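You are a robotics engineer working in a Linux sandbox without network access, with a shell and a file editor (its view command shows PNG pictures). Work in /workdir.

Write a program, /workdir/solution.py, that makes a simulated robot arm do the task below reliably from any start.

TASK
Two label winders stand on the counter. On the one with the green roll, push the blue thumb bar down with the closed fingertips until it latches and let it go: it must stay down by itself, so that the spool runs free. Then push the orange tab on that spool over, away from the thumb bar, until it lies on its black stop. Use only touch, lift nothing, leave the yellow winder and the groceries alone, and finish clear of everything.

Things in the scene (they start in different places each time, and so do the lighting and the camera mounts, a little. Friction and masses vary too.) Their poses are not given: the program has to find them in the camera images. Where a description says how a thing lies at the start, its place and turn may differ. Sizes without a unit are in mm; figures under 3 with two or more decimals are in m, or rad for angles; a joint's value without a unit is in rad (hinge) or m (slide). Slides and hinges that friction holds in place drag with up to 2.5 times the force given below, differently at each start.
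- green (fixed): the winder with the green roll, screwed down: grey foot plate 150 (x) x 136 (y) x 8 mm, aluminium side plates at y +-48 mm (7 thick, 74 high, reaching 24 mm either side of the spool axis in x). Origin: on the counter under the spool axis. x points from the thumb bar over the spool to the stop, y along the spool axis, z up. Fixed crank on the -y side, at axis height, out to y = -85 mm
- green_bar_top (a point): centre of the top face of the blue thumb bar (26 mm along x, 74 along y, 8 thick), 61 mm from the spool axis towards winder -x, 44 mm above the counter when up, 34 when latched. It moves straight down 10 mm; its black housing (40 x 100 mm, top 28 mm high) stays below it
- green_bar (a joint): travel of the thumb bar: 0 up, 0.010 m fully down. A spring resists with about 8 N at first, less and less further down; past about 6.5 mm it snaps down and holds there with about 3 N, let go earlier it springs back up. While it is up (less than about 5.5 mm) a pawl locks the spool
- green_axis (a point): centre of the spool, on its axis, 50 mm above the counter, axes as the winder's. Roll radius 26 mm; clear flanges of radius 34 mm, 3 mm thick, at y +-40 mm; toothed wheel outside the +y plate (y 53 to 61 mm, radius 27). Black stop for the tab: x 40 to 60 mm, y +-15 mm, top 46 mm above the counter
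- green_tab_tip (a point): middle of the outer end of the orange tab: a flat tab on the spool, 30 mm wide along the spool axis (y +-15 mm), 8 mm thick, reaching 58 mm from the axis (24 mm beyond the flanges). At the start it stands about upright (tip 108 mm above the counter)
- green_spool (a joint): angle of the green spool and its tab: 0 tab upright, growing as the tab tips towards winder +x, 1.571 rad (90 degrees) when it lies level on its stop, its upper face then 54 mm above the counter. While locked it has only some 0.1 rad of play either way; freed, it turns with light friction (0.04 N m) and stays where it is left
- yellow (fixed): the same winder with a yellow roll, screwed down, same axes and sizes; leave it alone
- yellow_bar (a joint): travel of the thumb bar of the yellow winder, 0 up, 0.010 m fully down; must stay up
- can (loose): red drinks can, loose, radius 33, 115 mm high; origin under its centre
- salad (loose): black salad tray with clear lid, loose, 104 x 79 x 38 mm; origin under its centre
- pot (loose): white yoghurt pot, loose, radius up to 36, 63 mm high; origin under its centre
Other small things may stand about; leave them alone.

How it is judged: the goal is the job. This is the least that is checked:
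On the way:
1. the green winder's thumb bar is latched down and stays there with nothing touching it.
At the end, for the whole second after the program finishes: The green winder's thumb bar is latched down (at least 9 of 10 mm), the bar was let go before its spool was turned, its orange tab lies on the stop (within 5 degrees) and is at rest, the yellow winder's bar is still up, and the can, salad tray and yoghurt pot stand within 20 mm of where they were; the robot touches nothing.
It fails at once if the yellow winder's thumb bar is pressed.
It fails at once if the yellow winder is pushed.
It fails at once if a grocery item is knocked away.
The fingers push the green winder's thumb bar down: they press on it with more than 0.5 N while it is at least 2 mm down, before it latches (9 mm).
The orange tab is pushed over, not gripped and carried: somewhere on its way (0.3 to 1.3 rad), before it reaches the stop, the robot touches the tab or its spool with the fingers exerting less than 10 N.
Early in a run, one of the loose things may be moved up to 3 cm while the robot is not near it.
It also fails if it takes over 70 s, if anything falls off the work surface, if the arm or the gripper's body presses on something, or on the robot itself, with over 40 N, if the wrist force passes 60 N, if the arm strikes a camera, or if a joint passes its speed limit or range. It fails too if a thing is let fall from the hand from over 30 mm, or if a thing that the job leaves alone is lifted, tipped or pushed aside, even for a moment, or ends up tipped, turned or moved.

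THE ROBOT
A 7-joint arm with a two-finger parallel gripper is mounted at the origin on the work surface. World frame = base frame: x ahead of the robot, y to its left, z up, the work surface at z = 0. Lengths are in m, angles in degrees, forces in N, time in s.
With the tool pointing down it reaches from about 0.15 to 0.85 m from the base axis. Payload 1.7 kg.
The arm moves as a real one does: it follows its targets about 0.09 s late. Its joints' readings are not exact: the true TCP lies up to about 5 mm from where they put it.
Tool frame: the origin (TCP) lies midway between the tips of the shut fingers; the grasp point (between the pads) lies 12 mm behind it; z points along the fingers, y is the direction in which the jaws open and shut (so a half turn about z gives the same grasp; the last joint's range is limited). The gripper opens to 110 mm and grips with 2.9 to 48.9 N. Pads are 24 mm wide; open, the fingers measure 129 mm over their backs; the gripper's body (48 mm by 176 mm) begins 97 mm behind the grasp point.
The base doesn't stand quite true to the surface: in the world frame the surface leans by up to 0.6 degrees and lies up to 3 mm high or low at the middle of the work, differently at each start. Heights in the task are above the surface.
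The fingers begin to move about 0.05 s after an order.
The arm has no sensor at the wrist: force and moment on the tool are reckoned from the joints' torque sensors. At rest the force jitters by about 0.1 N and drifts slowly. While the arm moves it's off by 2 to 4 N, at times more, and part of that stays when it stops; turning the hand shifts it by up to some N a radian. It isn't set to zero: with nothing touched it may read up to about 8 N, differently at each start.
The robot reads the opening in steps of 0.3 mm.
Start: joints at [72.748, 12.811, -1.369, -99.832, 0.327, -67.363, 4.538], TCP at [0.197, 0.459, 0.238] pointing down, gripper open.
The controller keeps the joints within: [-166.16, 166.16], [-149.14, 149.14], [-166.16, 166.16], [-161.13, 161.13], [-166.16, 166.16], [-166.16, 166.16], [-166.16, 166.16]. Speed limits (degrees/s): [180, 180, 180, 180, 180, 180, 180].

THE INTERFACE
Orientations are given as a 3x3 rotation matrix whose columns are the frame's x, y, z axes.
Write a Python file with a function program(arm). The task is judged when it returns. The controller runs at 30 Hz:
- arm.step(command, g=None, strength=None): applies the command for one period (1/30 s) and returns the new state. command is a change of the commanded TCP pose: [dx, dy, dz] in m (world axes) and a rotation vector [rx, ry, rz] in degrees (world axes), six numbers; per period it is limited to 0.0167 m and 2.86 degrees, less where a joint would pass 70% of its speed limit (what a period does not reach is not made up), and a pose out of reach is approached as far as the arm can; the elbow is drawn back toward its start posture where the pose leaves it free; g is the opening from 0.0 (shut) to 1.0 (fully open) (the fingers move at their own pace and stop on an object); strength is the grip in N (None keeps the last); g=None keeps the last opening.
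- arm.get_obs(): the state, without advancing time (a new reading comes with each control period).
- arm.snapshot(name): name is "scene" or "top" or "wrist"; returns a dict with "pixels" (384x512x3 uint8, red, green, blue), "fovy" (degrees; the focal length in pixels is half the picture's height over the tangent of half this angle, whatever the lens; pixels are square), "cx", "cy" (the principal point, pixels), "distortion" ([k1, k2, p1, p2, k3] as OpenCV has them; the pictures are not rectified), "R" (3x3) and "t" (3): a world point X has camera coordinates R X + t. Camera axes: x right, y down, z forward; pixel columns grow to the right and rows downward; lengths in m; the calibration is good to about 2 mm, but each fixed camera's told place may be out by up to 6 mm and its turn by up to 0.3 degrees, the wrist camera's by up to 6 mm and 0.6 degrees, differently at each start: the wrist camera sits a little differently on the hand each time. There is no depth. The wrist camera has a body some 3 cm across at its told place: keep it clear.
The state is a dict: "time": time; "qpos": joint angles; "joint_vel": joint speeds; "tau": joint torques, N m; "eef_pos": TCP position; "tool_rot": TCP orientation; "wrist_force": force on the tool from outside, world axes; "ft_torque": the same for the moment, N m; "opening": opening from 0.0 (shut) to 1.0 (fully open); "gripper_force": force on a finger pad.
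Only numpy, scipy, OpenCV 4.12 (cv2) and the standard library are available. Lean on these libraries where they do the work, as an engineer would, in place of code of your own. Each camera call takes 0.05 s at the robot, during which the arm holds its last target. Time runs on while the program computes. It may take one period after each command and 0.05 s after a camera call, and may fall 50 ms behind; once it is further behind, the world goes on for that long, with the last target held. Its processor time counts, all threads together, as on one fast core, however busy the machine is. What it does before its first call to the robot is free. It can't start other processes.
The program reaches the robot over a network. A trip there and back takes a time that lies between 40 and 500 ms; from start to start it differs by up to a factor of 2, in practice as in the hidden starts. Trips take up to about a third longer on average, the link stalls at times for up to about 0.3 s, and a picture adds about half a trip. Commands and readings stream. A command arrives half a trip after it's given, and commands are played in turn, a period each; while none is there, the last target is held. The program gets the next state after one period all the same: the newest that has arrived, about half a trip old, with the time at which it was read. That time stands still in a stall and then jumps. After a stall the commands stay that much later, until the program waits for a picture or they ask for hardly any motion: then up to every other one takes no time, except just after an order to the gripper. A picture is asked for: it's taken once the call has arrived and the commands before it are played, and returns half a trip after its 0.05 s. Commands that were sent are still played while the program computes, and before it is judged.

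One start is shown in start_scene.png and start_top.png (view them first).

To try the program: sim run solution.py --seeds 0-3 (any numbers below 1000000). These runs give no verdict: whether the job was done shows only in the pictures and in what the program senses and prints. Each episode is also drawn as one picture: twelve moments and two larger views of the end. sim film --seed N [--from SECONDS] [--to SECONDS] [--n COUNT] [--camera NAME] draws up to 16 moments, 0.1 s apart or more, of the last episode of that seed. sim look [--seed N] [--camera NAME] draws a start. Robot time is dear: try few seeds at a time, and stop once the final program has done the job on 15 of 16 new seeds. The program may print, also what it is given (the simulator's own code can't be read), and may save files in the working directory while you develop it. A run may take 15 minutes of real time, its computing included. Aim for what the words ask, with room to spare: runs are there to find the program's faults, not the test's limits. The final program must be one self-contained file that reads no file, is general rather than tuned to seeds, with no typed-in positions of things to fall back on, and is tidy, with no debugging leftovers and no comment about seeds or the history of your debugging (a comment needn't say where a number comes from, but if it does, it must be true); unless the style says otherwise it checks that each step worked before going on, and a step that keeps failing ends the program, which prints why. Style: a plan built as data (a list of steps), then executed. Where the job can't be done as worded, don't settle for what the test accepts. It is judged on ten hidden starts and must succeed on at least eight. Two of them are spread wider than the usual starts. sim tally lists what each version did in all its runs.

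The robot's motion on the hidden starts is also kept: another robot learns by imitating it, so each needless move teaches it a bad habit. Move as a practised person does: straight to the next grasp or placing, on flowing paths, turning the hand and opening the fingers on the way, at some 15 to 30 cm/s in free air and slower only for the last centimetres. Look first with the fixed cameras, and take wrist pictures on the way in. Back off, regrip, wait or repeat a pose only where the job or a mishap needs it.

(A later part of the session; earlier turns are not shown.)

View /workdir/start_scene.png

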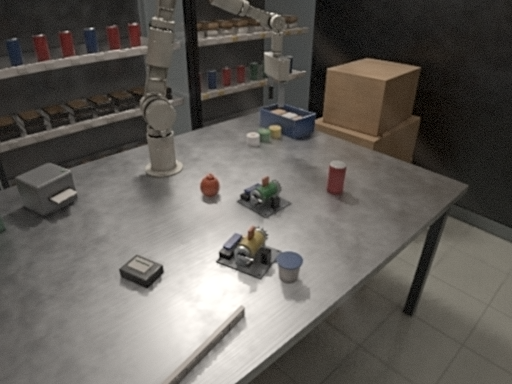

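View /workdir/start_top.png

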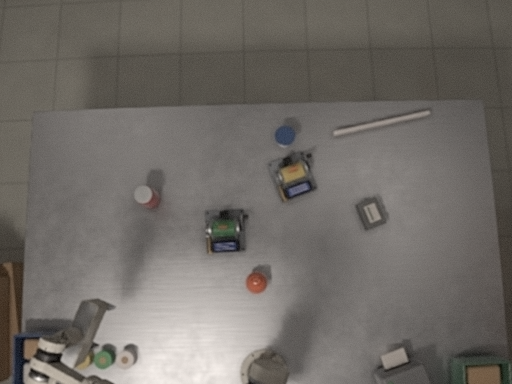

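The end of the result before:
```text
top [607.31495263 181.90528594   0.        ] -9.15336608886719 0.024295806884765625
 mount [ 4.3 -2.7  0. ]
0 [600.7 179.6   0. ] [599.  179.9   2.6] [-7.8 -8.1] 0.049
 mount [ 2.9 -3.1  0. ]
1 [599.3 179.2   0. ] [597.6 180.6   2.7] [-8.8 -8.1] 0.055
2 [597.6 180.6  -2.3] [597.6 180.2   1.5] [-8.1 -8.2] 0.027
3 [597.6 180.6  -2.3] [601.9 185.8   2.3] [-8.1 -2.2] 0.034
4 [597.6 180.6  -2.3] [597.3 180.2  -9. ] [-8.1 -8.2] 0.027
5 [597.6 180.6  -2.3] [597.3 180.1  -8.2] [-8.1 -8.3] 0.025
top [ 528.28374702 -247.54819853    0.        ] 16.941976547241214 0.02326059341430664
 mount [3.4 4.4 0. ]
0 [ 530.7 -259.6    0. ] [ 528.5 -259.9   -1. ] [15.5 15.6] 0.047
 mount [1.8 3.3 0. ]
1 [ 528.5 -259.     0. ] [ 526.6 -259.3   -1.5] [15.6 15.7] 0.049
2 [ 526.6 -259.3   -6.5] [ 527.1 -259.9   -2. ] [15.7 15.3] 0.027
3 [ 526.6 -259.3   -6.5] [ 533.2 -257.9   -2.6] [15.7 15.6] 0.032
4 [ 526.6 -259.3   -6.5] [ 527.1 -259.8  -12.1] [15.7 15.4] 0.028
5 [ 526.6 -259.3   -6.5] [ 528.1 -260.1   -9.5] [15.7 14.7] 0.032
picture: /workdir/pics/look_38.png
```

```bash
cd /workdir; cat > off2.py <<'E'
from solution import *
import pickle
s=pickle.load(open('data/p0.pkl','rb'))['top'];tiles=[]
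for i in list(range(1,7))+list(range(9,39)):
    im=cv2.imread(f'pics/look_{i}.png');s['pixels']=im[...,::-1];v=View(s)
    try:
        w=find_winder(v);print(i,(w.origin*1e3).round(),round(np.degrees(w.yaw)),len(patches(v,GREEN,AXIS_Z,(ROLL_LENGTH,ROLL_DIAMETER))),len(patches(v,BLUE,BAR_TOP,(BAR_LENGTH,BAR_WIDTH))))
        P=v.project(w.world([(BAR_X,0,BAR_TOP),(0,0,.108),(.05,0,.046)]));u,r=P[1].astype(int)
        t=cv2.resize(im[r-40:r+40,u-40:u+40],None,fx=2.5,fy=2.5)
        for p in P: cv2.circle(t,tuple(((p-[u-40,r-40]+.5)*2.5).astype(int)),2,(0,255,255),-1)
    except StepFailed as e: print(i,e);t=cv2.resize(im,(200,200))
    tiles.append(t)
cv2.imwrite('m.png',np.vstack([np.hstack(tiles[i:i+6]) for i in range(0,36,6)]))
E
python3 off2.py
cat > wrap_tail.py <<'E'

_program=program
def program(arm):
    import pickle,time
    D={'log':[],'pics':[]}
    class A:
        p=np.array(arm.get_obs()['eef_pos'])
        def get_obs(s): return arm.get_obs()
        def step(s,c,**k):
            s.p=s.p+c[:3];o=arm.step(c,**k);D['log'].append((s.p,o));return o
        def snapshot(s,n):
            r=arm.snapshot(n);D['pics'].append((r,arm.get_obs(),s.p,len(D['log'])));return r
    job=Job(A())
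    for step in PLAN:
        ok=carry_out(job,step)
        print(step.name,ok,'t=%.2f'%arm.get_obs()['time'],(job.winder.origin*1e3).round(1),round(np.degrees(job.winder.yaw),1))
        if not ok:break
    print('seen z %.1f'%(job.seen.origin[2]*1e3),'mount',(job.winder.turn.inv().apply(job.mount_error)*1e3).round(1))
    D['w']=(job.winder.origin,job.winder.yaw)
    D['scene']=arm.snapshot('scene')
    pickle.dump(D,open('data/r_%d.pkl'%(job.winder.origin[0]*1e4),'wb'))
E
cat solution.py wrap_tail.py > dev.py; sim run dev.py --seeds 2-3; ls data
```

View /workdir/m.png

```text
1 [607. 182.   0.] -9 8 7
2 [ 537. -261.    0.] 17 8 6
3 [463. 236.   0.] 1 8 9
4 [ 587. -310.    0.] -1 7 6
5 [690.  98.   0.] -38 6 8
6 [610. -86.   0.] -19 7 6
9 [534. 169.   0.] -12 7 5
10 [ 625. -130.    0.] -7 6 6
11 [518. 232.   0.] 11 6 8
12 [579. -35.   0.] 4 7 6
13 [530.  79.   0.] -8 6 8
14 [477. 129.   0.] 0 7 7
15 [ 598. -255.    0.] -36 7 5
16 [532. -85.   0.] 0 7 8
17 [689. -95.   0.] 40 7 6
18 [526. 199.   0.] -34 7 6
19 [ 620. -297.    0.] 13 8 7
20 [514.  80.   0.] 9 5 6
21 [584. -89.   0.] -16 7 7
22 [ 535. -234.    0.] -41 8 7
23 [ 464. -221.    0.] -24 6 7
24 [587. 161.   0.] -31 8 5
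25 [ 569. -171.    0.] -12 7 4
26 [674. 267.   0.] -1 8 8
27 [ 449. -187.    0.] -7 8 8
28 [478. 118.   0.] -22 6 5
29 [500. 151.   0.] 0 6 5
30 [ 586. -195.    0.] 6 6 6
31 [522. 276.   0.] 12 6 8
32 [477. 150.   0.] 4 6 5
33 [616.  87.   0.] -11 7 5
34 [ 633. -142.    0.] 0 6 6
35 [ 505. -175.    0.] -19 6 7
36 [ 508. -251.    0.] -6 7 5
37 [526.  66.   0.] 0 6 6
38 [ 557. -297.    0.] 26 7 6
seed 2: ran (11.12 s)
  peaks (forces smoothed over 0.04 s; joint_speed as a share of its limit): {'wrist_N': 12.27, 'joint_speed': 0.14}
  printed:
    find the green winder True t=0.30 [458.5 237.1   0. ] 2.3
    come in over the winder True t=2.38 [432.7 237.3  -0. ] 3.9
    thumb bar seen 10.4 mm down
    latch the thumb bar and let it go True t=5.88 [432.7 237.3  -0.6] 3.9
    tab felt to stop 54.1 mm above the counter
    thumb bar seen 9.5 mm down
    push the tab onto its stop and lift clear True t=9.30 [432.7 237.3  -0.6] 3.9
    seen z -3.5 mount [-11.9   4.    0. ]
seed 3: ran (13.28 s)
  peaks (forces smoothed over 0.04 s; joint_speed as a share of its limit): {'wrist_N': 11.31, 'joint_speed': 0.23}
  printed:
    find the green winder True t=0.33 [ 573.8 -288.5    0. ] 1.2
    come in over the winder True t=4.30 [ 571.1 -278.4   -0. ] 5.4
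    thumb bar seen 10.5 mm down
    latch the thumb bar and let it go True t=8.15 [ 571.1 -278.4   -4.8] 5.4
    tab felt to stop 54.6 mm above the counter
    thumb bar seen 7.9 mm down
    push the tab onto its stop and lift clear True t=11.33 [ 571.1 -278.4   -4.8] 5.4
    seen z -3.6 mount [1.7 0.9 0. ]
seed 2 drawn, picture: /workdir/pics/film_5_2.png
seed 3 drawn, picture: /workdir/pics/film_5_3.png
2 run
p0.pkl
p1_5283.pkl
p1_6075.pkl
r_4326.pkl
r_5710.pkl
```

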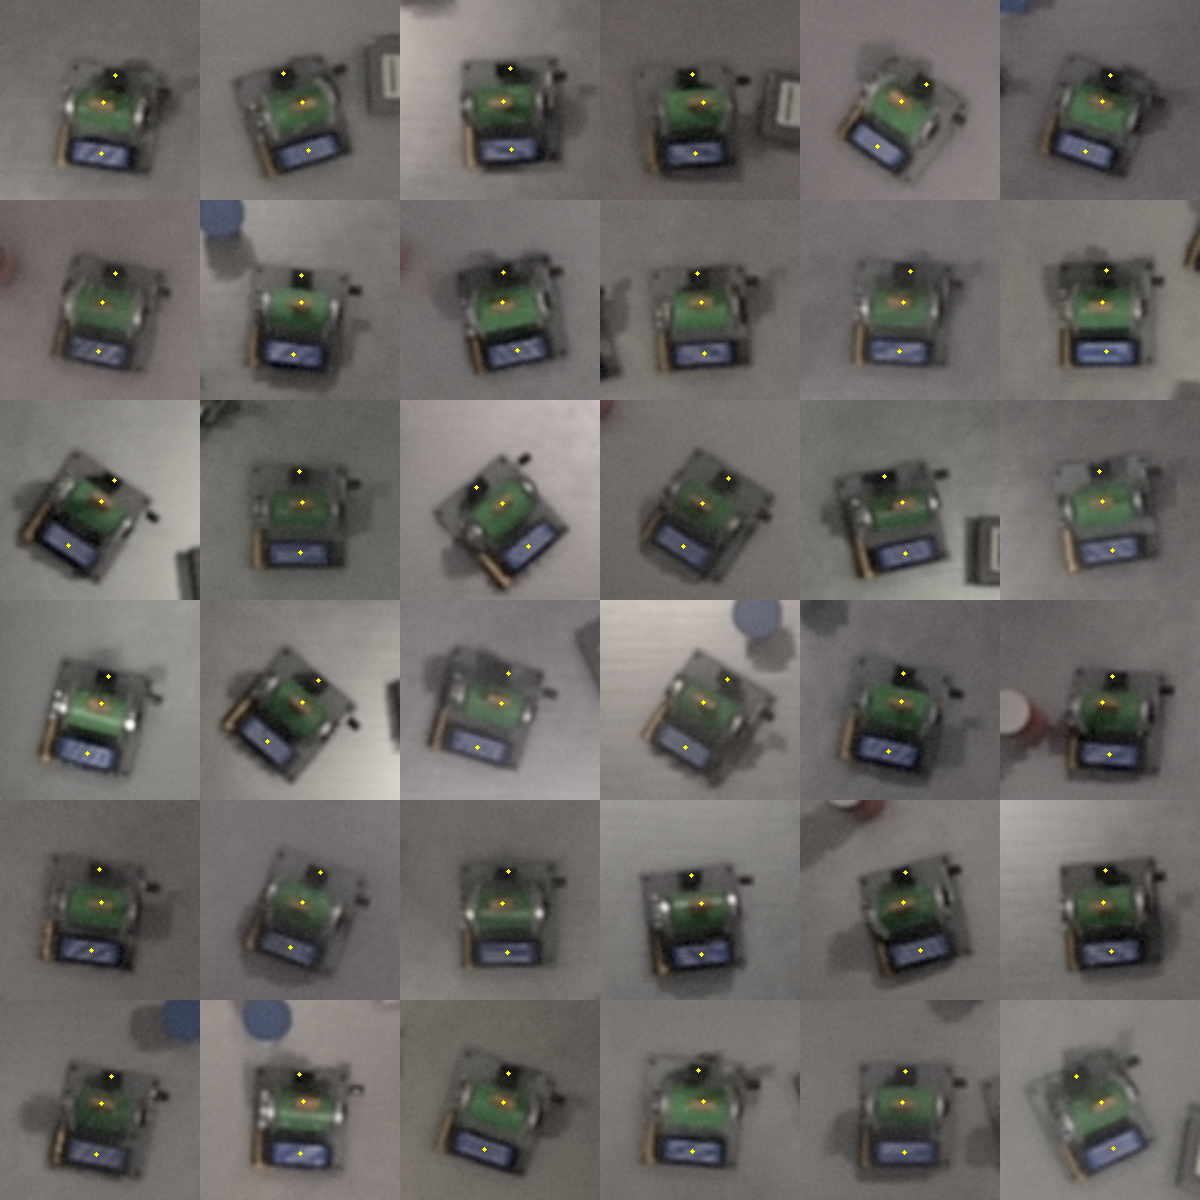

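```bash
cd /workdir; cat > show.py <<'E'
from solution import *
import pickle,sys
rows=[]
for f in sys.argv[1:]:
    D=pickle.load(open(f'data/r_{f}.pkl','rb'));r=[]
    for i,(s,o,p,_) in enumerate(D['pics'][1:4]):
        v=View(s);im=cv2.resize(np.clip(s['pixels'][90:330,150:350,::-1]*1.4,0,255).astype(np.uint8),None,fx=2.5,fy=2.5,interpolation=cv2.INTER_CUBIC)
        if i==0:
            tip=o['eef_pos']+o['tool_rot']@TIP_FRONT
            try:e=mount_error(v,tip)
            except StepFailed: e=np.zeros(3)
            for X,c in((tip,(0,0,255)),(tip-e,(0,255,255))):cv2.circle(im,tuple(((v.project(X)[0]-[150,90]+.5)*2.5).astype(int)),2,c,-1)
        r.append(im)
    rows.append(np.hstack(r))
cv2.imwrite('m.png',np.vstack(rows))
E
python3 show.py 4326 5710
```

View /workdir/m.png

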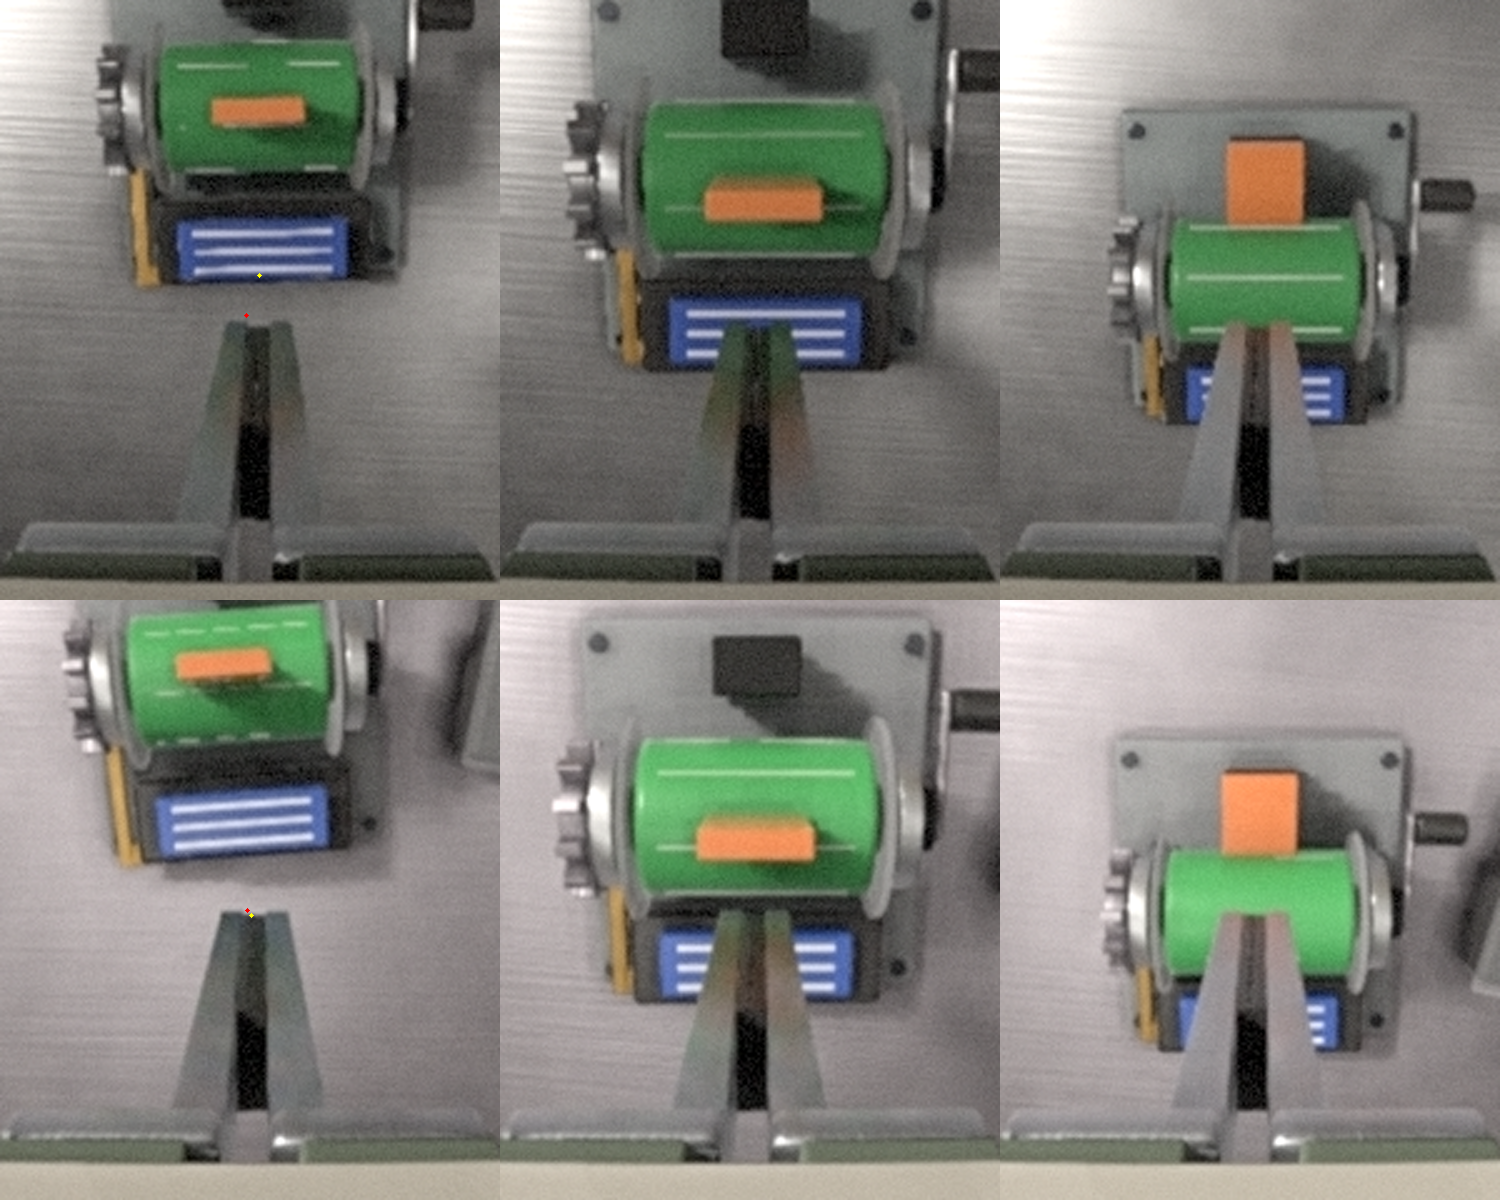

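```bash
cd /workdir; python3 - <<'E'
s=open('solution.py').read()
old=s[s.index("    rows = np.arange(v - 18, v + 18, 0.25)"):s.index("# ---------------------------------------------------------------- moving")]
new='''    rows = np.arange(v - 20, v + 22, 0.5)
    line = np.c_[u0 + (rows - v0) * du / dv, rows]
    shade = np.log(sample(grey, line) + 10)
    ends = np.arange(12, len(rows) - 12)
    contrast = [shade[i - 10:i - 2].min() - shade[i + 3:].max() for i in ends]
    near = ends[np.argmax(contrast)] + np.arange(-3, 4)
    end = near[np.gradient(shade)[near].argmin()]
    if max(contrast) < 0.1:
        print("the fingertips are not clear in the wrist picture: using the camera's told place")
        return np.zeros(3)
    return tip - view.on_level(line[end], tip[2])[0]


'''
s=s.replace(old,new)
s=s.replace("TIP_FRONT = np.array([0.010, 0.0, 0.0])      # fingertips' edge on the camera's side, tool frame","TIP_FRONT = np.array([0.008, 0.0, 0.0])      # the pads' end on the camera's side, tool frame")
s=s.replace("LOOK = (-0.080, 0, 0.145)","LOOK = (-0.088, 0, 0.145)")
s=s.replace('''    def check_bar_down(self, view=None):
        now = fit_bar(view or self.wrist_view(), Frame''','''    def check_bar_down(self):
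        now = fit_bar(self.wrist_view(), Frame''')
s=s.replace("        self.check_bar_down(view)\n","")
s=s.replace("CLEAR = (0.015, 0, 0.145)","CLEAR = (0.030, 0, 0.145)")
open('solution.py','w').write(s)
E
python3 off.py | grep mount; python3 show.py 4326 5710
cat > tr.py <<'E'
from solution import *
import pickle,sys
D=pickle.load(open(f'data/r_{sys.argv[1]}.pkl','rb'));W=Frame(*D['w']);L=lambda p:(W.turn.inv().apply(p-W.origin)*1e3).round(1)
a=D['pics'][1][3];last=None
for i,(p,o) in enumerate(D['log']):
    if i>=a: print(i,'%.2f'%o['time'],L(p)[[0,2]],L(o['eef_pos']),W.turn.inv().apply(o['wrist_force']).round(1),round(np.linalg.norm(p-last)*3e4))
    last=p
E
python3 tr.py 5710
```

View /workdir/m.png

```text
 mount [ 2.  -2.7  0. ]
 mount [ 0.8 -3.1 -0. ]
 mount [ 1.2  4.4 -0. ]
 mount [0.2 3.5 0. ]
104 4.35 [-77.8 149.4] [-77.9  -4.5 150.4] [ 0.  -1.   0.5] 13
105 4.38 [-77.5 148.5] [-77.9  -4.5 150.4] [-0.1 -1.4  0.8] 28
106 4.42 [-77.  147.2] [-77.9  -4.6 150.4] [-0.2 -1.2  0.8] 44
107 4.44 [-76.3 145.3] [-77.9  -4.6 150.4] [-0.1 -1.3  0.9] 59
108 4.47 [-75.5 143. ] [-77.9  -4.6 150.4] [-0.2 -1.1  1.1] 75
109 4.51 [-74.5 140.1] [-77.9  -4.6 150.4] [-0.3 -1.3  1.2] 91
110 4.54 [-73.4 136.8] [-77.9  -4.6 150.4] [-0.4 -1.2  1.1] 106
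111 4.58 [-72.2 132.9] [-77.9  -4.6 150.4] [-0.3 -1.2  1. ] 122
112 4.61 [-70.9 128.5] [-77.9  -4.6 150.4] [-0.2 -1.3  1.2] 137
113 4.64 [-69.6 123.6] [-77.9  -4.6 150.4] [-0.5 -1.2  1.1] 153
114 4.67 [-68.2 118.2] [-77.8  -4.6 150.3] [-0.7 -1.2  1.1] 169
115 4.72 [-66.9 112.5] [-77.6  -4.6 149.9] [-0.7 -0.7  1.5] 174
116 4.75 [-65.7 106.9] [-77.3  -4.6 149.2] [ 0.4 -1.2  0.3] 174
117 4.78 [-64.6 101.1] [-76.7  -4.4 148.2] [-0.2 -1.2  1.1] 174
118 4.82 [-63.7  95.4] [-76.   -4.2 146.9] [0.1 1.2 2.5] 174
119 4.85 [-62.9  89.7] [-75.2  -3.9 145.1] [ 0.6 -0.5  1.3] 174
120 4.88 [-62.3  84.3] [-74.2  -3.7 142.8] [ 0.2 -1.3  1. ] 163
121 4.90 [-61.9  79.4] [-73.7  -3.6 141.3] [ 0.1 -1.   0.1] 148
122 4.93 [-61.5  75. ] [-72.7  -3.4 138. ] [ 1.6 -1.6 -0.2] 132
123 4.97 [-61.3  71.1] [-71.5  -3.1 134.1] [-0.1 -0.3 -0.7] 116
124 5.02 [-61.2  67.8] [-69.6  -2.6 127.2] [ 2.1 -1.7  0.6] 101
125 5.05 [-61.1  64.9] [-68.4  -2.2 121.9] [ 2.7 -1.2  0.7] 85
126 5.08 [-61.   62.6] [-67.1  -1.8 116.3] [ 1.4 -1.2  1.1] 69
127 5.09 [-61.   60.8] [-66.8  -1.7 114.8] [ 1.1 -1.6  0.7] 54
128 5.12 [-61.   59.6] [-65.7  -1.2 108.9] [ 1.3 -1.4  0.2] 38
129 5.16 [-61.   58.8] [-64.7  -0.8 103.1] [ 0.6 -0.2 -1.3] 23
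130 5.19 [-61.   58.3] [-63.8  -0.5  97.2] [0.8 0.5 2. ] 15
131 5.22 [-61.   57.8] [-63.1  -0.2  91.4] [ 1.7 -0.4 -1. ] 15
132 5.26 [-61.   57.3] [-62.5   0.1  85.9] [ 0.9 -1.6 -0.7] 15
133 5.30 [-61.   56.8] [-62.    0.3  79.5] [ 1.5 -1.   0.7] 15
134 5.33 [-61.   56.3] [-61.8   0.5  75. ] [ 1.  -1.1 -1. ] 15
135 5.37 [-61.   55.8] [-61.7   0.5  71. ] [ 1.1 -1.2  0.4] 15
136 5.40 [-61.   55.3] [-61.6   0.5  67.7] [ 1.1 -1.4  0.1] 15
137 5.43 [-61.   54.8] [-61.5   0.5  64.9] [ 1.6 -0.8 -0.1] 15
138 5.47 [-61.   54.3] [-61.4   0.4  62.6] [ 1.5 -1.1  0.6] 15
139 5.48 [-61.   53.8] [-61.4   0.3  61.8] [ 1.3 -1.9  0.5] 15
140 5.52 [-61.   53.3] [-61.4   0.3  60.3] [ 2.1 -0.9 -1.3] 15
141 5.55 [-61.   52.8] [-61.3   0.2  59.4] [ 1.9 -0.7 -0.2] 15
142 5.61 [-61.   52.3] [-61.1  -0.   58.4] [ 2.4 -1.1 -0.2] 15
143 5.64 [-61.   51.8] [-61.   -0.1  57.9] [ 2.3 -1.4 -0.3] 15
144 5.65 [-61.   51.3] [-61.   -0.1  57.8] [ 2.6 -0.8 -0.3] 15
145 5.65 [-61.   50.8] [-61.   -0.1  57.8] [ 2.6 -0.8 -0.3] 15
146 5.67 [-61.   50.3] [-61.   -0.1  57.4] [ 2.5 -1.3  1. ] 15
147 5.71 [-61.   49.8] [-60.9  -0.1  56.9] [ 3.  -0.8  1.1] 15
148 5.74 [-61.   49.3] [-60.9  -0.1  56.4] [ 2.5 -1.1  1.4] 15
149 5.83 [-61.   48.8] [-60.9  -0.   55. ] [ 2.7 -1.7  0.8] 15
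150 5.85 [-61.   48.3] [-60.9   0.   54.7] [ 2.  -1.5  0.4] 15
151 5.88 [-61.   47.8] [-60.9   0.   54.2] [ 1.8 -1.1 -1. ] 15
152 5.92 [-61.   47.3] [-60.9   0.   53.7] [ 0.8 -1.  -1.2] 15
153 5.97 [-61.   46.8] [-60.9   0.   52.9] [ 1.9 -1.1 -0.3] 15
154 6.01 [-61.   46.3] [-60.9   0.   52.4] [ 1.3 -0.   0.2] 15
155 6.05 [-61.   45.8] [-60.9   0.   51.9] [1.3 0.6 0.5] 15
156 6.08 [-61.   45.3] [-60.9   0.   51.4] [1.8 0.8 0.1] 15
157 6.12 [-61.   44.8] [-60.9   0.   51. ] [1.3 1.1 0.7] 15
158 6.14 [-61.   44.3] [-60.9  -0.   50.7] [1.3 0.8 0.6] 15
159 6.17 [-61.   43.8] [-60.9  -0.   50.2] [1.6 0.6 1.4] 15
160 6.21 [-61.   43.3] [-60.8  -0.   49.8] [ 1.5 -0.8  1.2] 15
161 6.22 [-61.   42.8] [-60.8  -0.   49.7] [ 1.  -0.4  1.2] 15
162 6.22 [-61.   42.3] [-60.8  -0.   49.6] [ 1.  -0.6  1.2] 15
163 6.26 [-61.   41.8] [-60.8  -0.   49.2] [ 1.6 -0.7  1.8] 15
164 6.29 [-61.   41.3] [-60.8  -0.   48.8] [ 2.4 -1.5  2.1] 15
165 6.38 [-61.   40.8] [-60.7  -0.1  47.9] [ 2.2 -0.3  1.1] 14
166 6.41 [-61.   40.3] [-60.7  -0.1  47.5] [ 1.5 -0.4  1.6] 15
167 6.42 [-61.   39.8] [-60.7  -0.1  47.3] [ 1.4 -1.2  1.8] 15
168 6.46 [-61.   39.3] [-60.7  -0.1  46.7] [ 1.7 -0.5  2.2] 15
169 6.49 [-61.   38.8] [-60.7  -0.1  46.2] [ 1.1 -0.8  1.3] 15
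170 6.53 [-61.   38.3] [-60.8  -0.1  45.4] [0.9 0.2 2.6] 15
171 6.57 [-61.   37.8] [-60.8  -0.   44.8] [0.9 0.2 2.2] 15
172 6.60 [-61.   37.3] [-60.8  -0.   44.2] [1.7 0.2 2.3] 15
173 6.63 [-61.   36.8] [-60.8  -0.   43.8] [1.5 2.2 9.6] 15
174 6.67 [-61.   36.3] [-60.8  -0.   43.6] [ 0.7  1.9 11.1] 15
175 6.70 [-61.   35.8] [-60.8  -0.   43.3] [-0.4  2.2 10.4] 15
176 6.73 [-61.   35.3] [-60.8  -0.   43. ] [-0.5  2.2  9.5] 15
177 6.77 [-61.  35.] [-60.8  -0.   42.6] [-0.   1.5  9. ] 10
178 6.82 [-61.   34.6] [-60.8  -0.   41.9] [-0.9  0.9  7.2] 12
179 6.85 [-61.   34.5] [-60.8  -0.   41.3] [-1.7  0.7  5.7] 3
180 6.88 [-61.  35.] [-60.8   0.   40.7] [-0.5  0.8  5. ] 14
181 6.92 [-61.   35.9] [-60.8  -0.   40.1] [-0.7  0.7  4.2] 28
182 6.95 [-61.   37.3] [-60.8   0.   39.5] [-0.8 -0.3  3.2] 43
183 6.97 [-61.   39.3] [-60.8   0.   39. ] [-0.5 -0.6  3.3] 59
184 7.01 [-60.9  41.8] [-60.8   0.   38.3] [-0.3 -1.1  2.5] 74
185 7.04 [-60.8  44.8] [-60.8   0.   37.6] [ 0.2 -2.4  1.7] 90
186 7.07 [-60.6  48.2] [-60.8   0.   37. ] [ 0.8 -2.2  1.6] 105
187 7.09 [-60.2  52.2] [-60.8   0.   36.5] [ 0.8 -2.5  1.1] 120
188 7.12 [-59.7  56.7] [-60.9   0.   35.9] [ 0.8 -2.9 -0. ] 136
189 7.16 [-59.   61.7] [-61.    0.1  35.4] [ 1.2 -1.7  0.5] 151
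190 7.19 [-57.9  67.2] [-61.1   0.1  35. ] [ 1.5 -1.5  0.3] 166
191 7.22 [-56.4  72.7] [-61.1   0.1  34.7] [ 2.7 -1.2  0.3] 173
192 7.28 [-54.4  78.1] [-61.2   0.1  34.5] [ 1.6 -1.7  0. ] 173
193 7.31 [-51.9  83. ] [-61.2   0.1  34.9] [ 1.1 -1.6 -1.3] 165
194 7.32 [-49.1  87.1] [-61.2   0.1  35.1] [ 1.  -1.4 -0.8] 149
195 7.32 [-46.   90.3] [-61.2   0.1  35.1] [ 1.  -1.4 -0.8] 134
196 7.37 [-42.8  92.6] [-61.9   0.5  36.9] [ 1.3 -1.4 -0.4] 119
197 7.40 [-39.7  94.2] [-62.3   0.8  38.9] [ 0.8 -0.4 -0.8] 103
198 7.43 [-36.9  95.1] [-62.5   0.9  41.5] [ 0.1 -1.8 -1.6] 88
199 7.47 [-34.6  95.6] [-62.1   0.9  45.9] [ 1.9 -2.1 -1.7] 73
200 7.51 [-32.7  95.9] [-61.6   0.7  50.1] [ 1.6 -0.7 -1.4] 57
201 7.56 [-31.3  96. ] [-60.5   0.5  57.3] [ 1.8 -2.1 -0.7] 42
202 7.59 [-30.4  96. ] [-59.3   0.2  62.5] [ 1.5 -1.1  0.3] 27
203 7.62 [-30.  96.] [-58.1   0.   67.7] [ 1.  -0.5 -0.8] 12
204 8.18 [-29.5  96. ] [-30.1   0.4  96.1] [ 0.2 -2.   0. ] 15
205 8.22 [-28.5  96. ] [-30.1   0.4  96.1] [ 0.1 -1.9 -0.2] 29
206 8.25 [-27.  96.] [-30.1   0.4  96.1] [ 0.2 -1.8 -0.2] 45
207 8.28 [-25.  96.] [-30.1   0.4  96.1] [ 0.3 -1.8 -0.1] 61
208 8.30 [-22.4  96. ] [-30.1   0.4  96.1] [ 0.2 -1.9 -0. ] 77
209 8.33 [-19.3  95.9] [-30.1   0.4  96.1] [ 0.3 -2.  -0.2] 93
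210 8.37 [-16.   95.9] [-30.1   0.4  96.1] [ 0.2 -2.  -0.1] 98
211 8.38 [-12.8  95.8] [-30.1   0.4  96.1] [ 0.1 -2.  -0.1] 98
212 8.39 [-9.5 95.7] [-30.1   0.4  96.1] [ 0.1 -2.2 -0.1] 98
213 8.43 [-6.3 95.5] [-30.    0.4  96.1] [ 0.2 -2.3 -0.1] 98
214 8.46 [-3.  95.3] [-30.    0.4  96.1] [-0.3 -1.9 -0.2] 98
215 8.57 [ 0.2 95.1] [-29.5   0.1  96.4] [ 0.4 -0.7 -1.1] 98
216 8.57 [ 3.5 94.8] [-29.4   0.1  96.5] [ 1.  -0.8 -1.4] 98
217 8.61 [ 6.7 94.4] [-28.5   0.1  96.6] [ 0.9 -0.7 -1.2] 98
218 8.64 [ 9.9 94. ] [-27.    0.1  96.7] [ 0.7 -0.6 -1. ] 98
219 8.67 [13.1 93.5] [-25.5   0.1  96.7] [ 0.1 -0.2 -0.2] 98
220 8.68 [16.3 92.9] [-24.9   0.1  96.7] [-0.2 -0.8  0.5] 98
221 8.71 [19.5 92.1] [-22.3   0.   96.7] [-0.2  0.2  1. ] 98
222 8.74 [22.7 91.3] [-19.4  -0.2  96.7] [-0.9  1.3  0.3] 98
223 8.79 [25.7 90.2] [-14.8  -0.5  96.5] [-0.9 -0.5  0.3] 98
224 8.82 [28.8 89. ] [-11.8  -0.6  96.4] [-0.7 -0.1  1. ] 98
225 8.90 [31.7 87.6] [-4.5 -0.6 95.7] [-1.4 -0.2 -0.8] 98
226 8.93 [34.5 85.9] [-1.3 -0.7 95.2] [ 0.1 -0.5 -0.7] 98
227 8.97 [37.1 84. ] [ 1.8 -0.6 94.8] [ 0.2 -0.8 -1. ] 98
228 9.00 [39.6 81.9] [ 5.  -0.6 94.3] [ 0.3 -1.6 -0.8] 98
229 9.03 [41.7 79.4] [ 7.9 -0.5 94. ] [-0.7 -0.6 -0.5] 98
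230 9.07 [43.6 76.8] [10.4 -0.4 93.6] [-0.7 -0.3 -0.6] 98
231 9.10 [45.1 73.9] [12.9 -0.3 93.3] [-0.9 -1.3  0.2] 98
232 9.13 [46.4 70.9] [15.8 -0.4 92.8] [-1.6 -2.3  0.8] 98
233 9.17 [47.4 67.8] [18.9 -0.4 92.3] [-1.5 -0.9 -0.1] 98
234 9.20 [48.1 64.6] [22.3 -0.3 91.6] [-2.  -1.1  0.6] 98
235 9.23 [48.6 61.6] [25.6 -0.3 90.6] [-0.6 -1.1  1.2] 93
236 9.27 [48.8 59. ] [28.8 -0.3 89.5] [-1.9 -2.1 -0.3] 77
237 9.30 [48.9 57. ] [32.1 -0.2 88.1] [-0.5  0.6  1.4] 61
238 9.32 [49.  55.5] [34.4 -0.2 87. ] [-0.8 -0.7  0.7] 45
239 9.33 [49.  54.5] [35.1 -0.2 86.6] [-0.9 -0.9 -0. ] 29
240 9.37 [49. 54.] [37.8 -0.1 84.7] [-0.2 -2.5 -0. ] 14
241 9.40 [49.  53.9] [39.9  0.1 82.6] [ 1.1 -2.1  0.7] 3
242 9.46 [49.  53.8] [42.9  0.2 78.4] [-0.1 -1.2  1. ] 3
243 9.49 [49.  53.7] [44.5  0.2 75.7] [ 0.9 -1.   2.9] 3
244 9.53 [49.  53.6] [45.8  0.2 72.8] [ 0.2 -0.2  2. ] 3
245 9.56 [49.  53.5] [47.   0.2 69.8] [ 1.4 -2.6  1.2] 3
246 9.59 [49.  53.4] [48.   0.3 66.6] [-0.2 -1.1  0.7] 3
247 9.63 [49.  53.3] [49.   0.3 63.1] [ 1.  -1.   0.5] 3
248 9.67 [49.  53.2] [49.6  0.4 60.5] [ 1.  -1.9  1.1] 3
249 9.70 [49.  53.1] [50.   0.5 58.4] [ 0.4 -2.3  2.4] 3
250 9.72 [49. 53.] [50.1  0.5 57. ] [ 2.4 -2.7  1.5] 3
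251 9.76 [49.  52.9] [50.2  0.5 55.7] [ 1.5 -2.5  1.9] 3
252 9.79 [49.  52.8] [50.2  0.6 54.9] [ 1.9 -1.5  0.7] 3
253 9.80 [49.  52.7] [50.2  0.6 54.8] [ 2.  -1.6  1.1] 3
254 9.83 [49.  52.6] [50.2  0.6 54.7] [ 1.5 -0.6  3.6] 3
255 9.87 [49.  52.5] [50.2  0.6 54.6] [0.7 0.1 6.1] 3
256 9.93 [49.  52.4] [50.2  0.6 54.6] [0.5 0.4 7.9] 3
257 9.96 [49.  52.9] [50.2  0.6 54.6] [0.5 0.4 7.9] 14
258 9.99 [49.  53.8] [50.2  0.6 54.6] [0.6 0.4 8. ] 28
259 10.03 [49.  55.3] [50.2  0.6 54.6] [0.4 0.8 8.6] 44
260 10.07 [48.9 57.2] [50.2  0.6 54.6] [0.3 1.  9. ] 60
261 10.10 [48.9 59.8] [50.2  0.6 54.6] [0.4 1.1 9.4] 75
262 10.13 [48.7 62.8] [50.2  0.6 54.6] [-0.1  1.  10. ] 91
263 10.17 [48.5 66.3] [50.2  0.6 54.5] [ 0.1  1.1 10.4] 106
264 10.18 [48.1 70.4] [50.2  0.6 54.5] [-0.1  1.2 10.6] 122
265 10.22 [47.6 74.9] [50.2  0.6 54.5] [-0.3  1.2 10.9] 138
266 10.25 [46.8 80. ] [50.2  0.6 54.5] [-0.5  1.2 11.2] 153
267 10.28 [45.8 85.5] [50.2  0.6 54.5] [-0.4  1.2 11.5] 169
268 10.30 [44.5 91.1] [50.2  0.6 54.5] [-0.6  1.2 11.6] 174
269 10.33 [43.  96.7] [50.2  0.6 54.6] [-0.5  1.   9.5] 174
270 10.38 [ 41.2 102.3] [50.2  0.6 54.7] [ 0.2 -0.1  2.6] 174
271 10.42 [ 39.2 107.7] [50.2  0.6 54.9] [ 0.3 -0.5 -0.7] 174
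272 10.45 [ 36.9 113. ] [49.7  0.7 55.5] [-0.1 -0.6  0.1] 174
273 10.49 [ 34.4 118.2] [48.7  1.1 57.2] [ 0.5 -1.   0.8] 174
274 10.53 [ 31.7 123.2] [47.8  1.3 59.4] [ 1.5 -0.2 -1.2] 168
275 10.56 [ 29.  127.5] [47.3  1.3 62.5] [ 0.8 -0.3 -1.7] 153
276 10.58 [ 26.4 131.3] [47.   1.3 65.3] [ 1.7  0.8 -1.4] 137
277 10.62 [ 24.  134.5] [46.8  1.1 69.7] [ 1.5 -2.  -0.7] 122
278 10.65 [ 21.8 137.3] [46.4  0.9 74.7] [ 1.2 -0.6 -3.3] 106
279 10.67 [ 19.9 139.6] [46.2  0.8 77.5] [ 1.2 -2.6 -0.7] 90
280 10.70 [ 18.3 141.5] [45.5  0.6 83.2] [ 1.7 -1.7 -0.8] 75
281 10.73 [ 16.9 143. ] [44.6  0.4 89.1] [ 2.2 -1.6 -0.8] 59
282 10.77 [ 15.9 144. ] [43.4  0.2 95.1] [ 0.9 -1.6 -0.1] 44
283 10.80 [ 15.3 144.7] [ 41.8  -0.  101.1] [ 1.  -1.2 -0. ] 28
284 10.83 [ 15. 145.] [ 40.3  -0.3 107.1] [ 0.1 -0.4  0.8] 13
```

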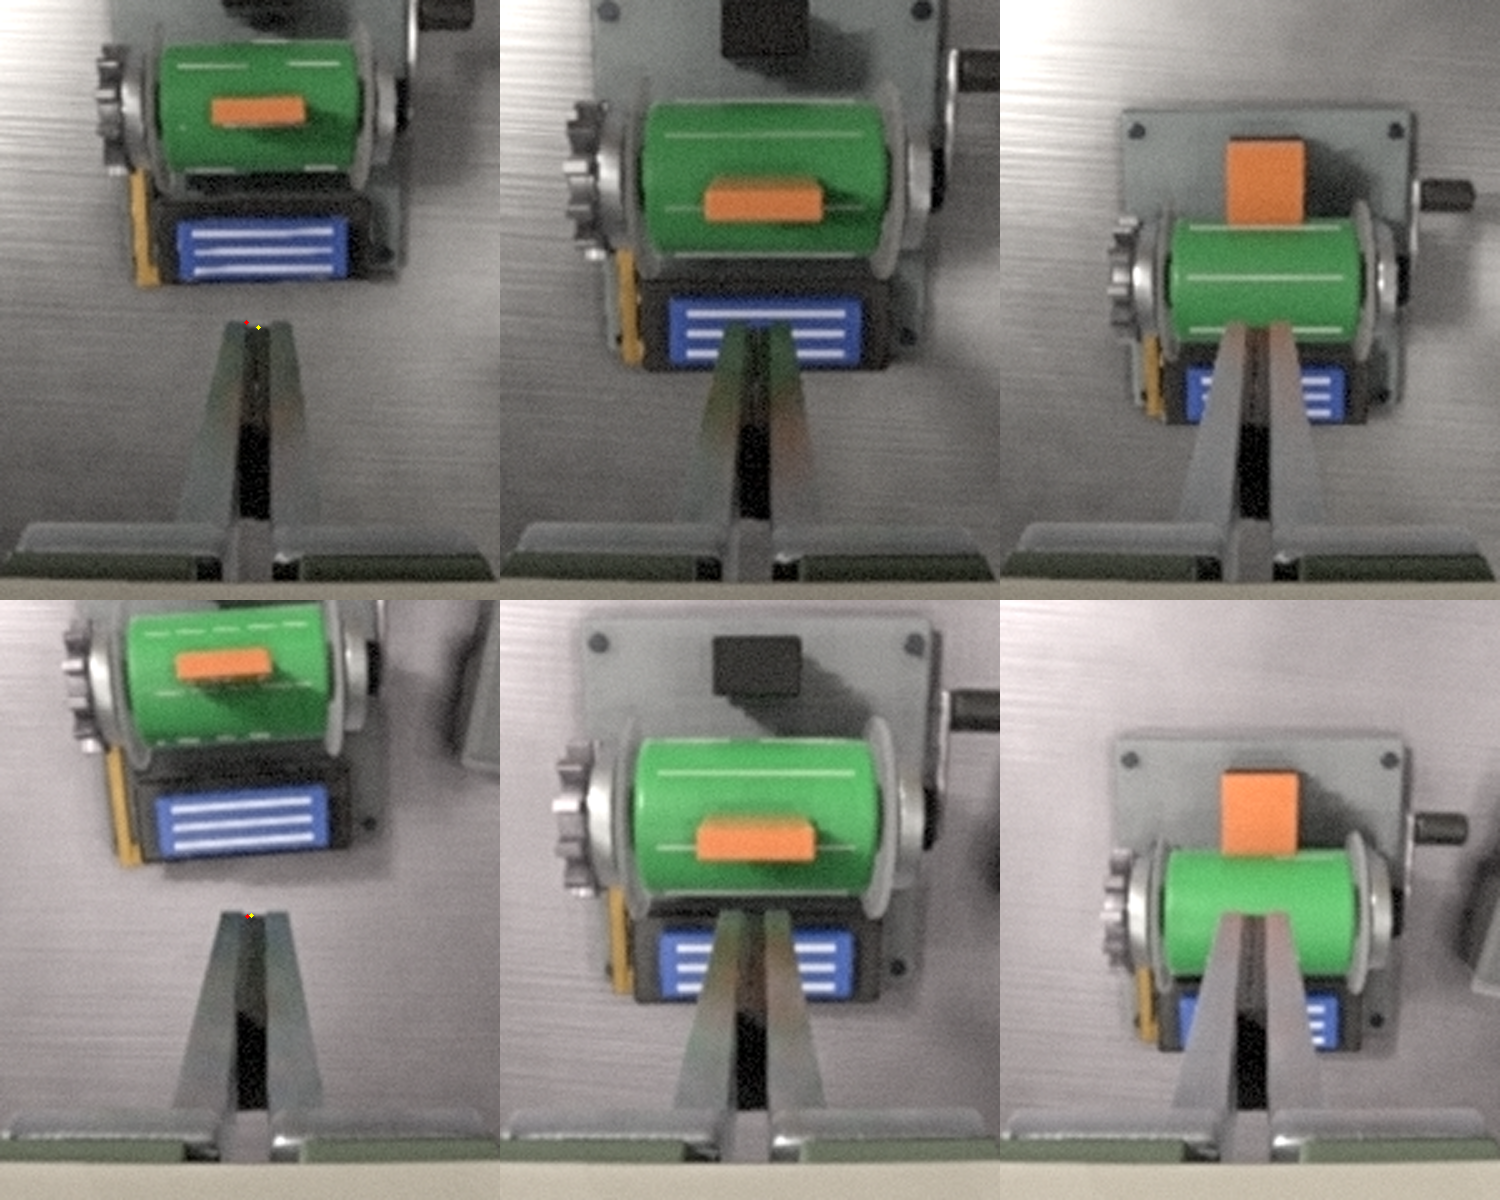

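```bash
cd /workdir; python3 - <<'E'
s=open('solution.py').read()
old=s[s.index("    def press_bar(self):"):s.index("    def check_bar_down")]
new='''    def press_bar(self):
        """Feels for the bar's top, takes the winder's height from it, and pushes through the snap.

        Readings come late, so the target never leads them by as much as the bar's travel, and
        by much less when the first thing felt could be the bar's hard end: on a second press,
        or once a gap in the readings could have hidden the first touch.
        """
        hand, start = self.hand, self.hand.position[2]
        lead = SHORT_LEAD if self.pressed else LONG_LEAD
        self.pressed = True
        top, touches, idle = None, [], hand.usual_force()
        floor = start - 2 * HEIGHT_DOUBT - BAR_TRAVEL
        for _ in range(int(10 / PERIOD)):
            before = hand.readings[-1][1]
            fresh = hand.sink(PRESS_SPEED, max(floor, min(before, start) - lead))
            _, z, force = hand.readings[-1]
            push = force - idle if z < start + 0.003 else 0.0
            if push > HARD_END_FORCE:
                top = z + BAR_TRAVEL
                break
            if top is not None:
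                if hand.position[2] < floor + 1e-5:
                    break
            elif fresh:
                if min(before, start) - z > 0.002:
                    lead = SHORT_LEAD
                if push > TOUCH_FORCE:
                    touches.append((min(before, z + 0.002) + z) / 2)
                else:
                    touches, idle = [], hand.usual_force()
                if len(touches) == 2:
                    top = touches[0]
                    floor = top - 0.95 * BAR_TRAVEL
                elif z < floor + 0.001:
                    break
        if top is not None:
            self.winder.origin[2] = top - BAR_TOP

'''
s=s.replace(old,new)
s=s.replace("TURN_RATE = np.radians(70)\n","""TURN_RATE = np.radians(70)
LONG_LEAD, SHORT_LEAD = 0.008, 0.0035        # how far a target may run ahead of the readings
TOUCH_FORCE, STOP_FORCE, HARD_END_FORCE = 4.5, 6.0, 18.0
""")
s=s.replace("force - idle > 6:","force - idle > STOP_FORCE:")
s=s.replace("        self.stop_height = None      # where","        self.pressed = False\n        self.stop_height = None      # where")
s=s.replace("self.hand.position) > 0.005","self.hand.position) > 0.01")
open('solution.py','w').write(s)
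E
rm data/r_*; cat solution.py wrap_tail.py > dev.py; sim run dev.py --seeds 4,14,19,23; python3 show.py $(ls data | grep r_ | sed 's/r_//;s/.pkl//'); python3 -c "
import cv2;i=cv2.imread('m.png');cv2.imwrite('m.png',cv2.resize(i,None,fx=.7,fy=.7,interpolation=cv2.INTER_AREA))"
```

View /workdir/m.png

```text
seed 4: ran (12.21 s)
  peaks (forces smoothed over 0.04 s; joint_speed as a share of its limit): {'wrist_N': 9.16, 'joint_speed': 0.16}
  printed:
    find the green winder True t=0.31 [688.3 121.1   0. ] -36.5
    come in over the winder True t=3.17 [689.  126.3  -0. ] -34.3
    thumb bar seen 10.0 mm down
    latch the thumb bar and let it go True t=6.79 [689.  126.3   1.3] -34.3
    tab felt to stop 53.1 mm above the counter
    push the tab onto its stop and lift clear True t=10.35 [689.  126.3   1.3] -34.3
    seen z -5.7 mount [-6.1  2.   0. ]
seed 14: ran (13.95 s)
  peaks (forces smoothed over 0.04 s; joint_speed as a share of its limit): {'wrist_N': 11.47, 'joint_speed': 0.19}
  printed:
    find the green winder True t=0.41 [668.1 -88.5   0. ] 42.0
    come in over the winder True t=4.33 [665.8 -94.9  -0. ] 41.7
    thumb bar seen 10.8 mm down
    latch the thumb bar and let it go True t=8.19 [ 6.658e+02 -9.490e+01 -6.000e-01] 41.7
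    tab felt to stop 53.9 mm above the counter
    push the tab onto its stop and lift clear True t=11.93 [ 6.658e+02 -9.490e+01 -6.000e-01] 41.7
    seen z -1.4 mount [1.1 2.2 0. ]
seed 19: ran (13.0 s)
  peaks (forces smoothed over 0.04 s; joint_speed as a share of its limit): {'wrist_N': 10.07, 'joint_speed': 0.22}
  printed:
    find the green winder True t=0.36 [ 543.3 -234.5    0. ] -41.6
    come in over the winder True t=4.08 [ 533.8 -241.    -0. ] -41.5
    thumb bar seen 9.5 mm down
    latch the thumb bar and let it go True t=7.79 [ 533.8 -241.    -2.6] -41.5
    tab felt to stop 53.8 mm above the counter
    push the tab onto its stop and lift clear True t=11.11 [ 533.8 -241.    -2.6] -41.5
    seen z -5.7 mount [-1.3 -1.3  0. ]
seed 23: ran (11.83 s)
  peaks (forces smoothed over 0.04 s; joint_speed as a share of its limit): {'wrist_N': 9.6, 'joint_speed': 0.14}
  printed:
    find the green winder True t=0.31 [646.8 273.7   0. ] -3.4
    come in over the winder True t=2.83 [639.8 276.5  -0. ] -3.2
    thumb bar seen 10.5 mm down
    latch the thumb bar and let it go True t=6.32 [6.398e+02 2.765e+02 4.000e-01] -3.2
    tab felt to stop 53.9 mm above the counter
    push the tab onto its stop and lift clear True t=9.99 [6.398e+02 2.765e+02 4.000e-01] -3.2
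    seen z 3.9 mount [1.  2.7 0. ]
seed 4 drawn, picture: /workdir/pics/film_9_4.png
seed 14 drawn, picture: /workdir/pics/film_9_14.png
seed 19 drawn, picture: /workdir/pics/film_9_19.png
seed 23 drawn, picture: /workdir/pics/film_9_23.png
4 run
```

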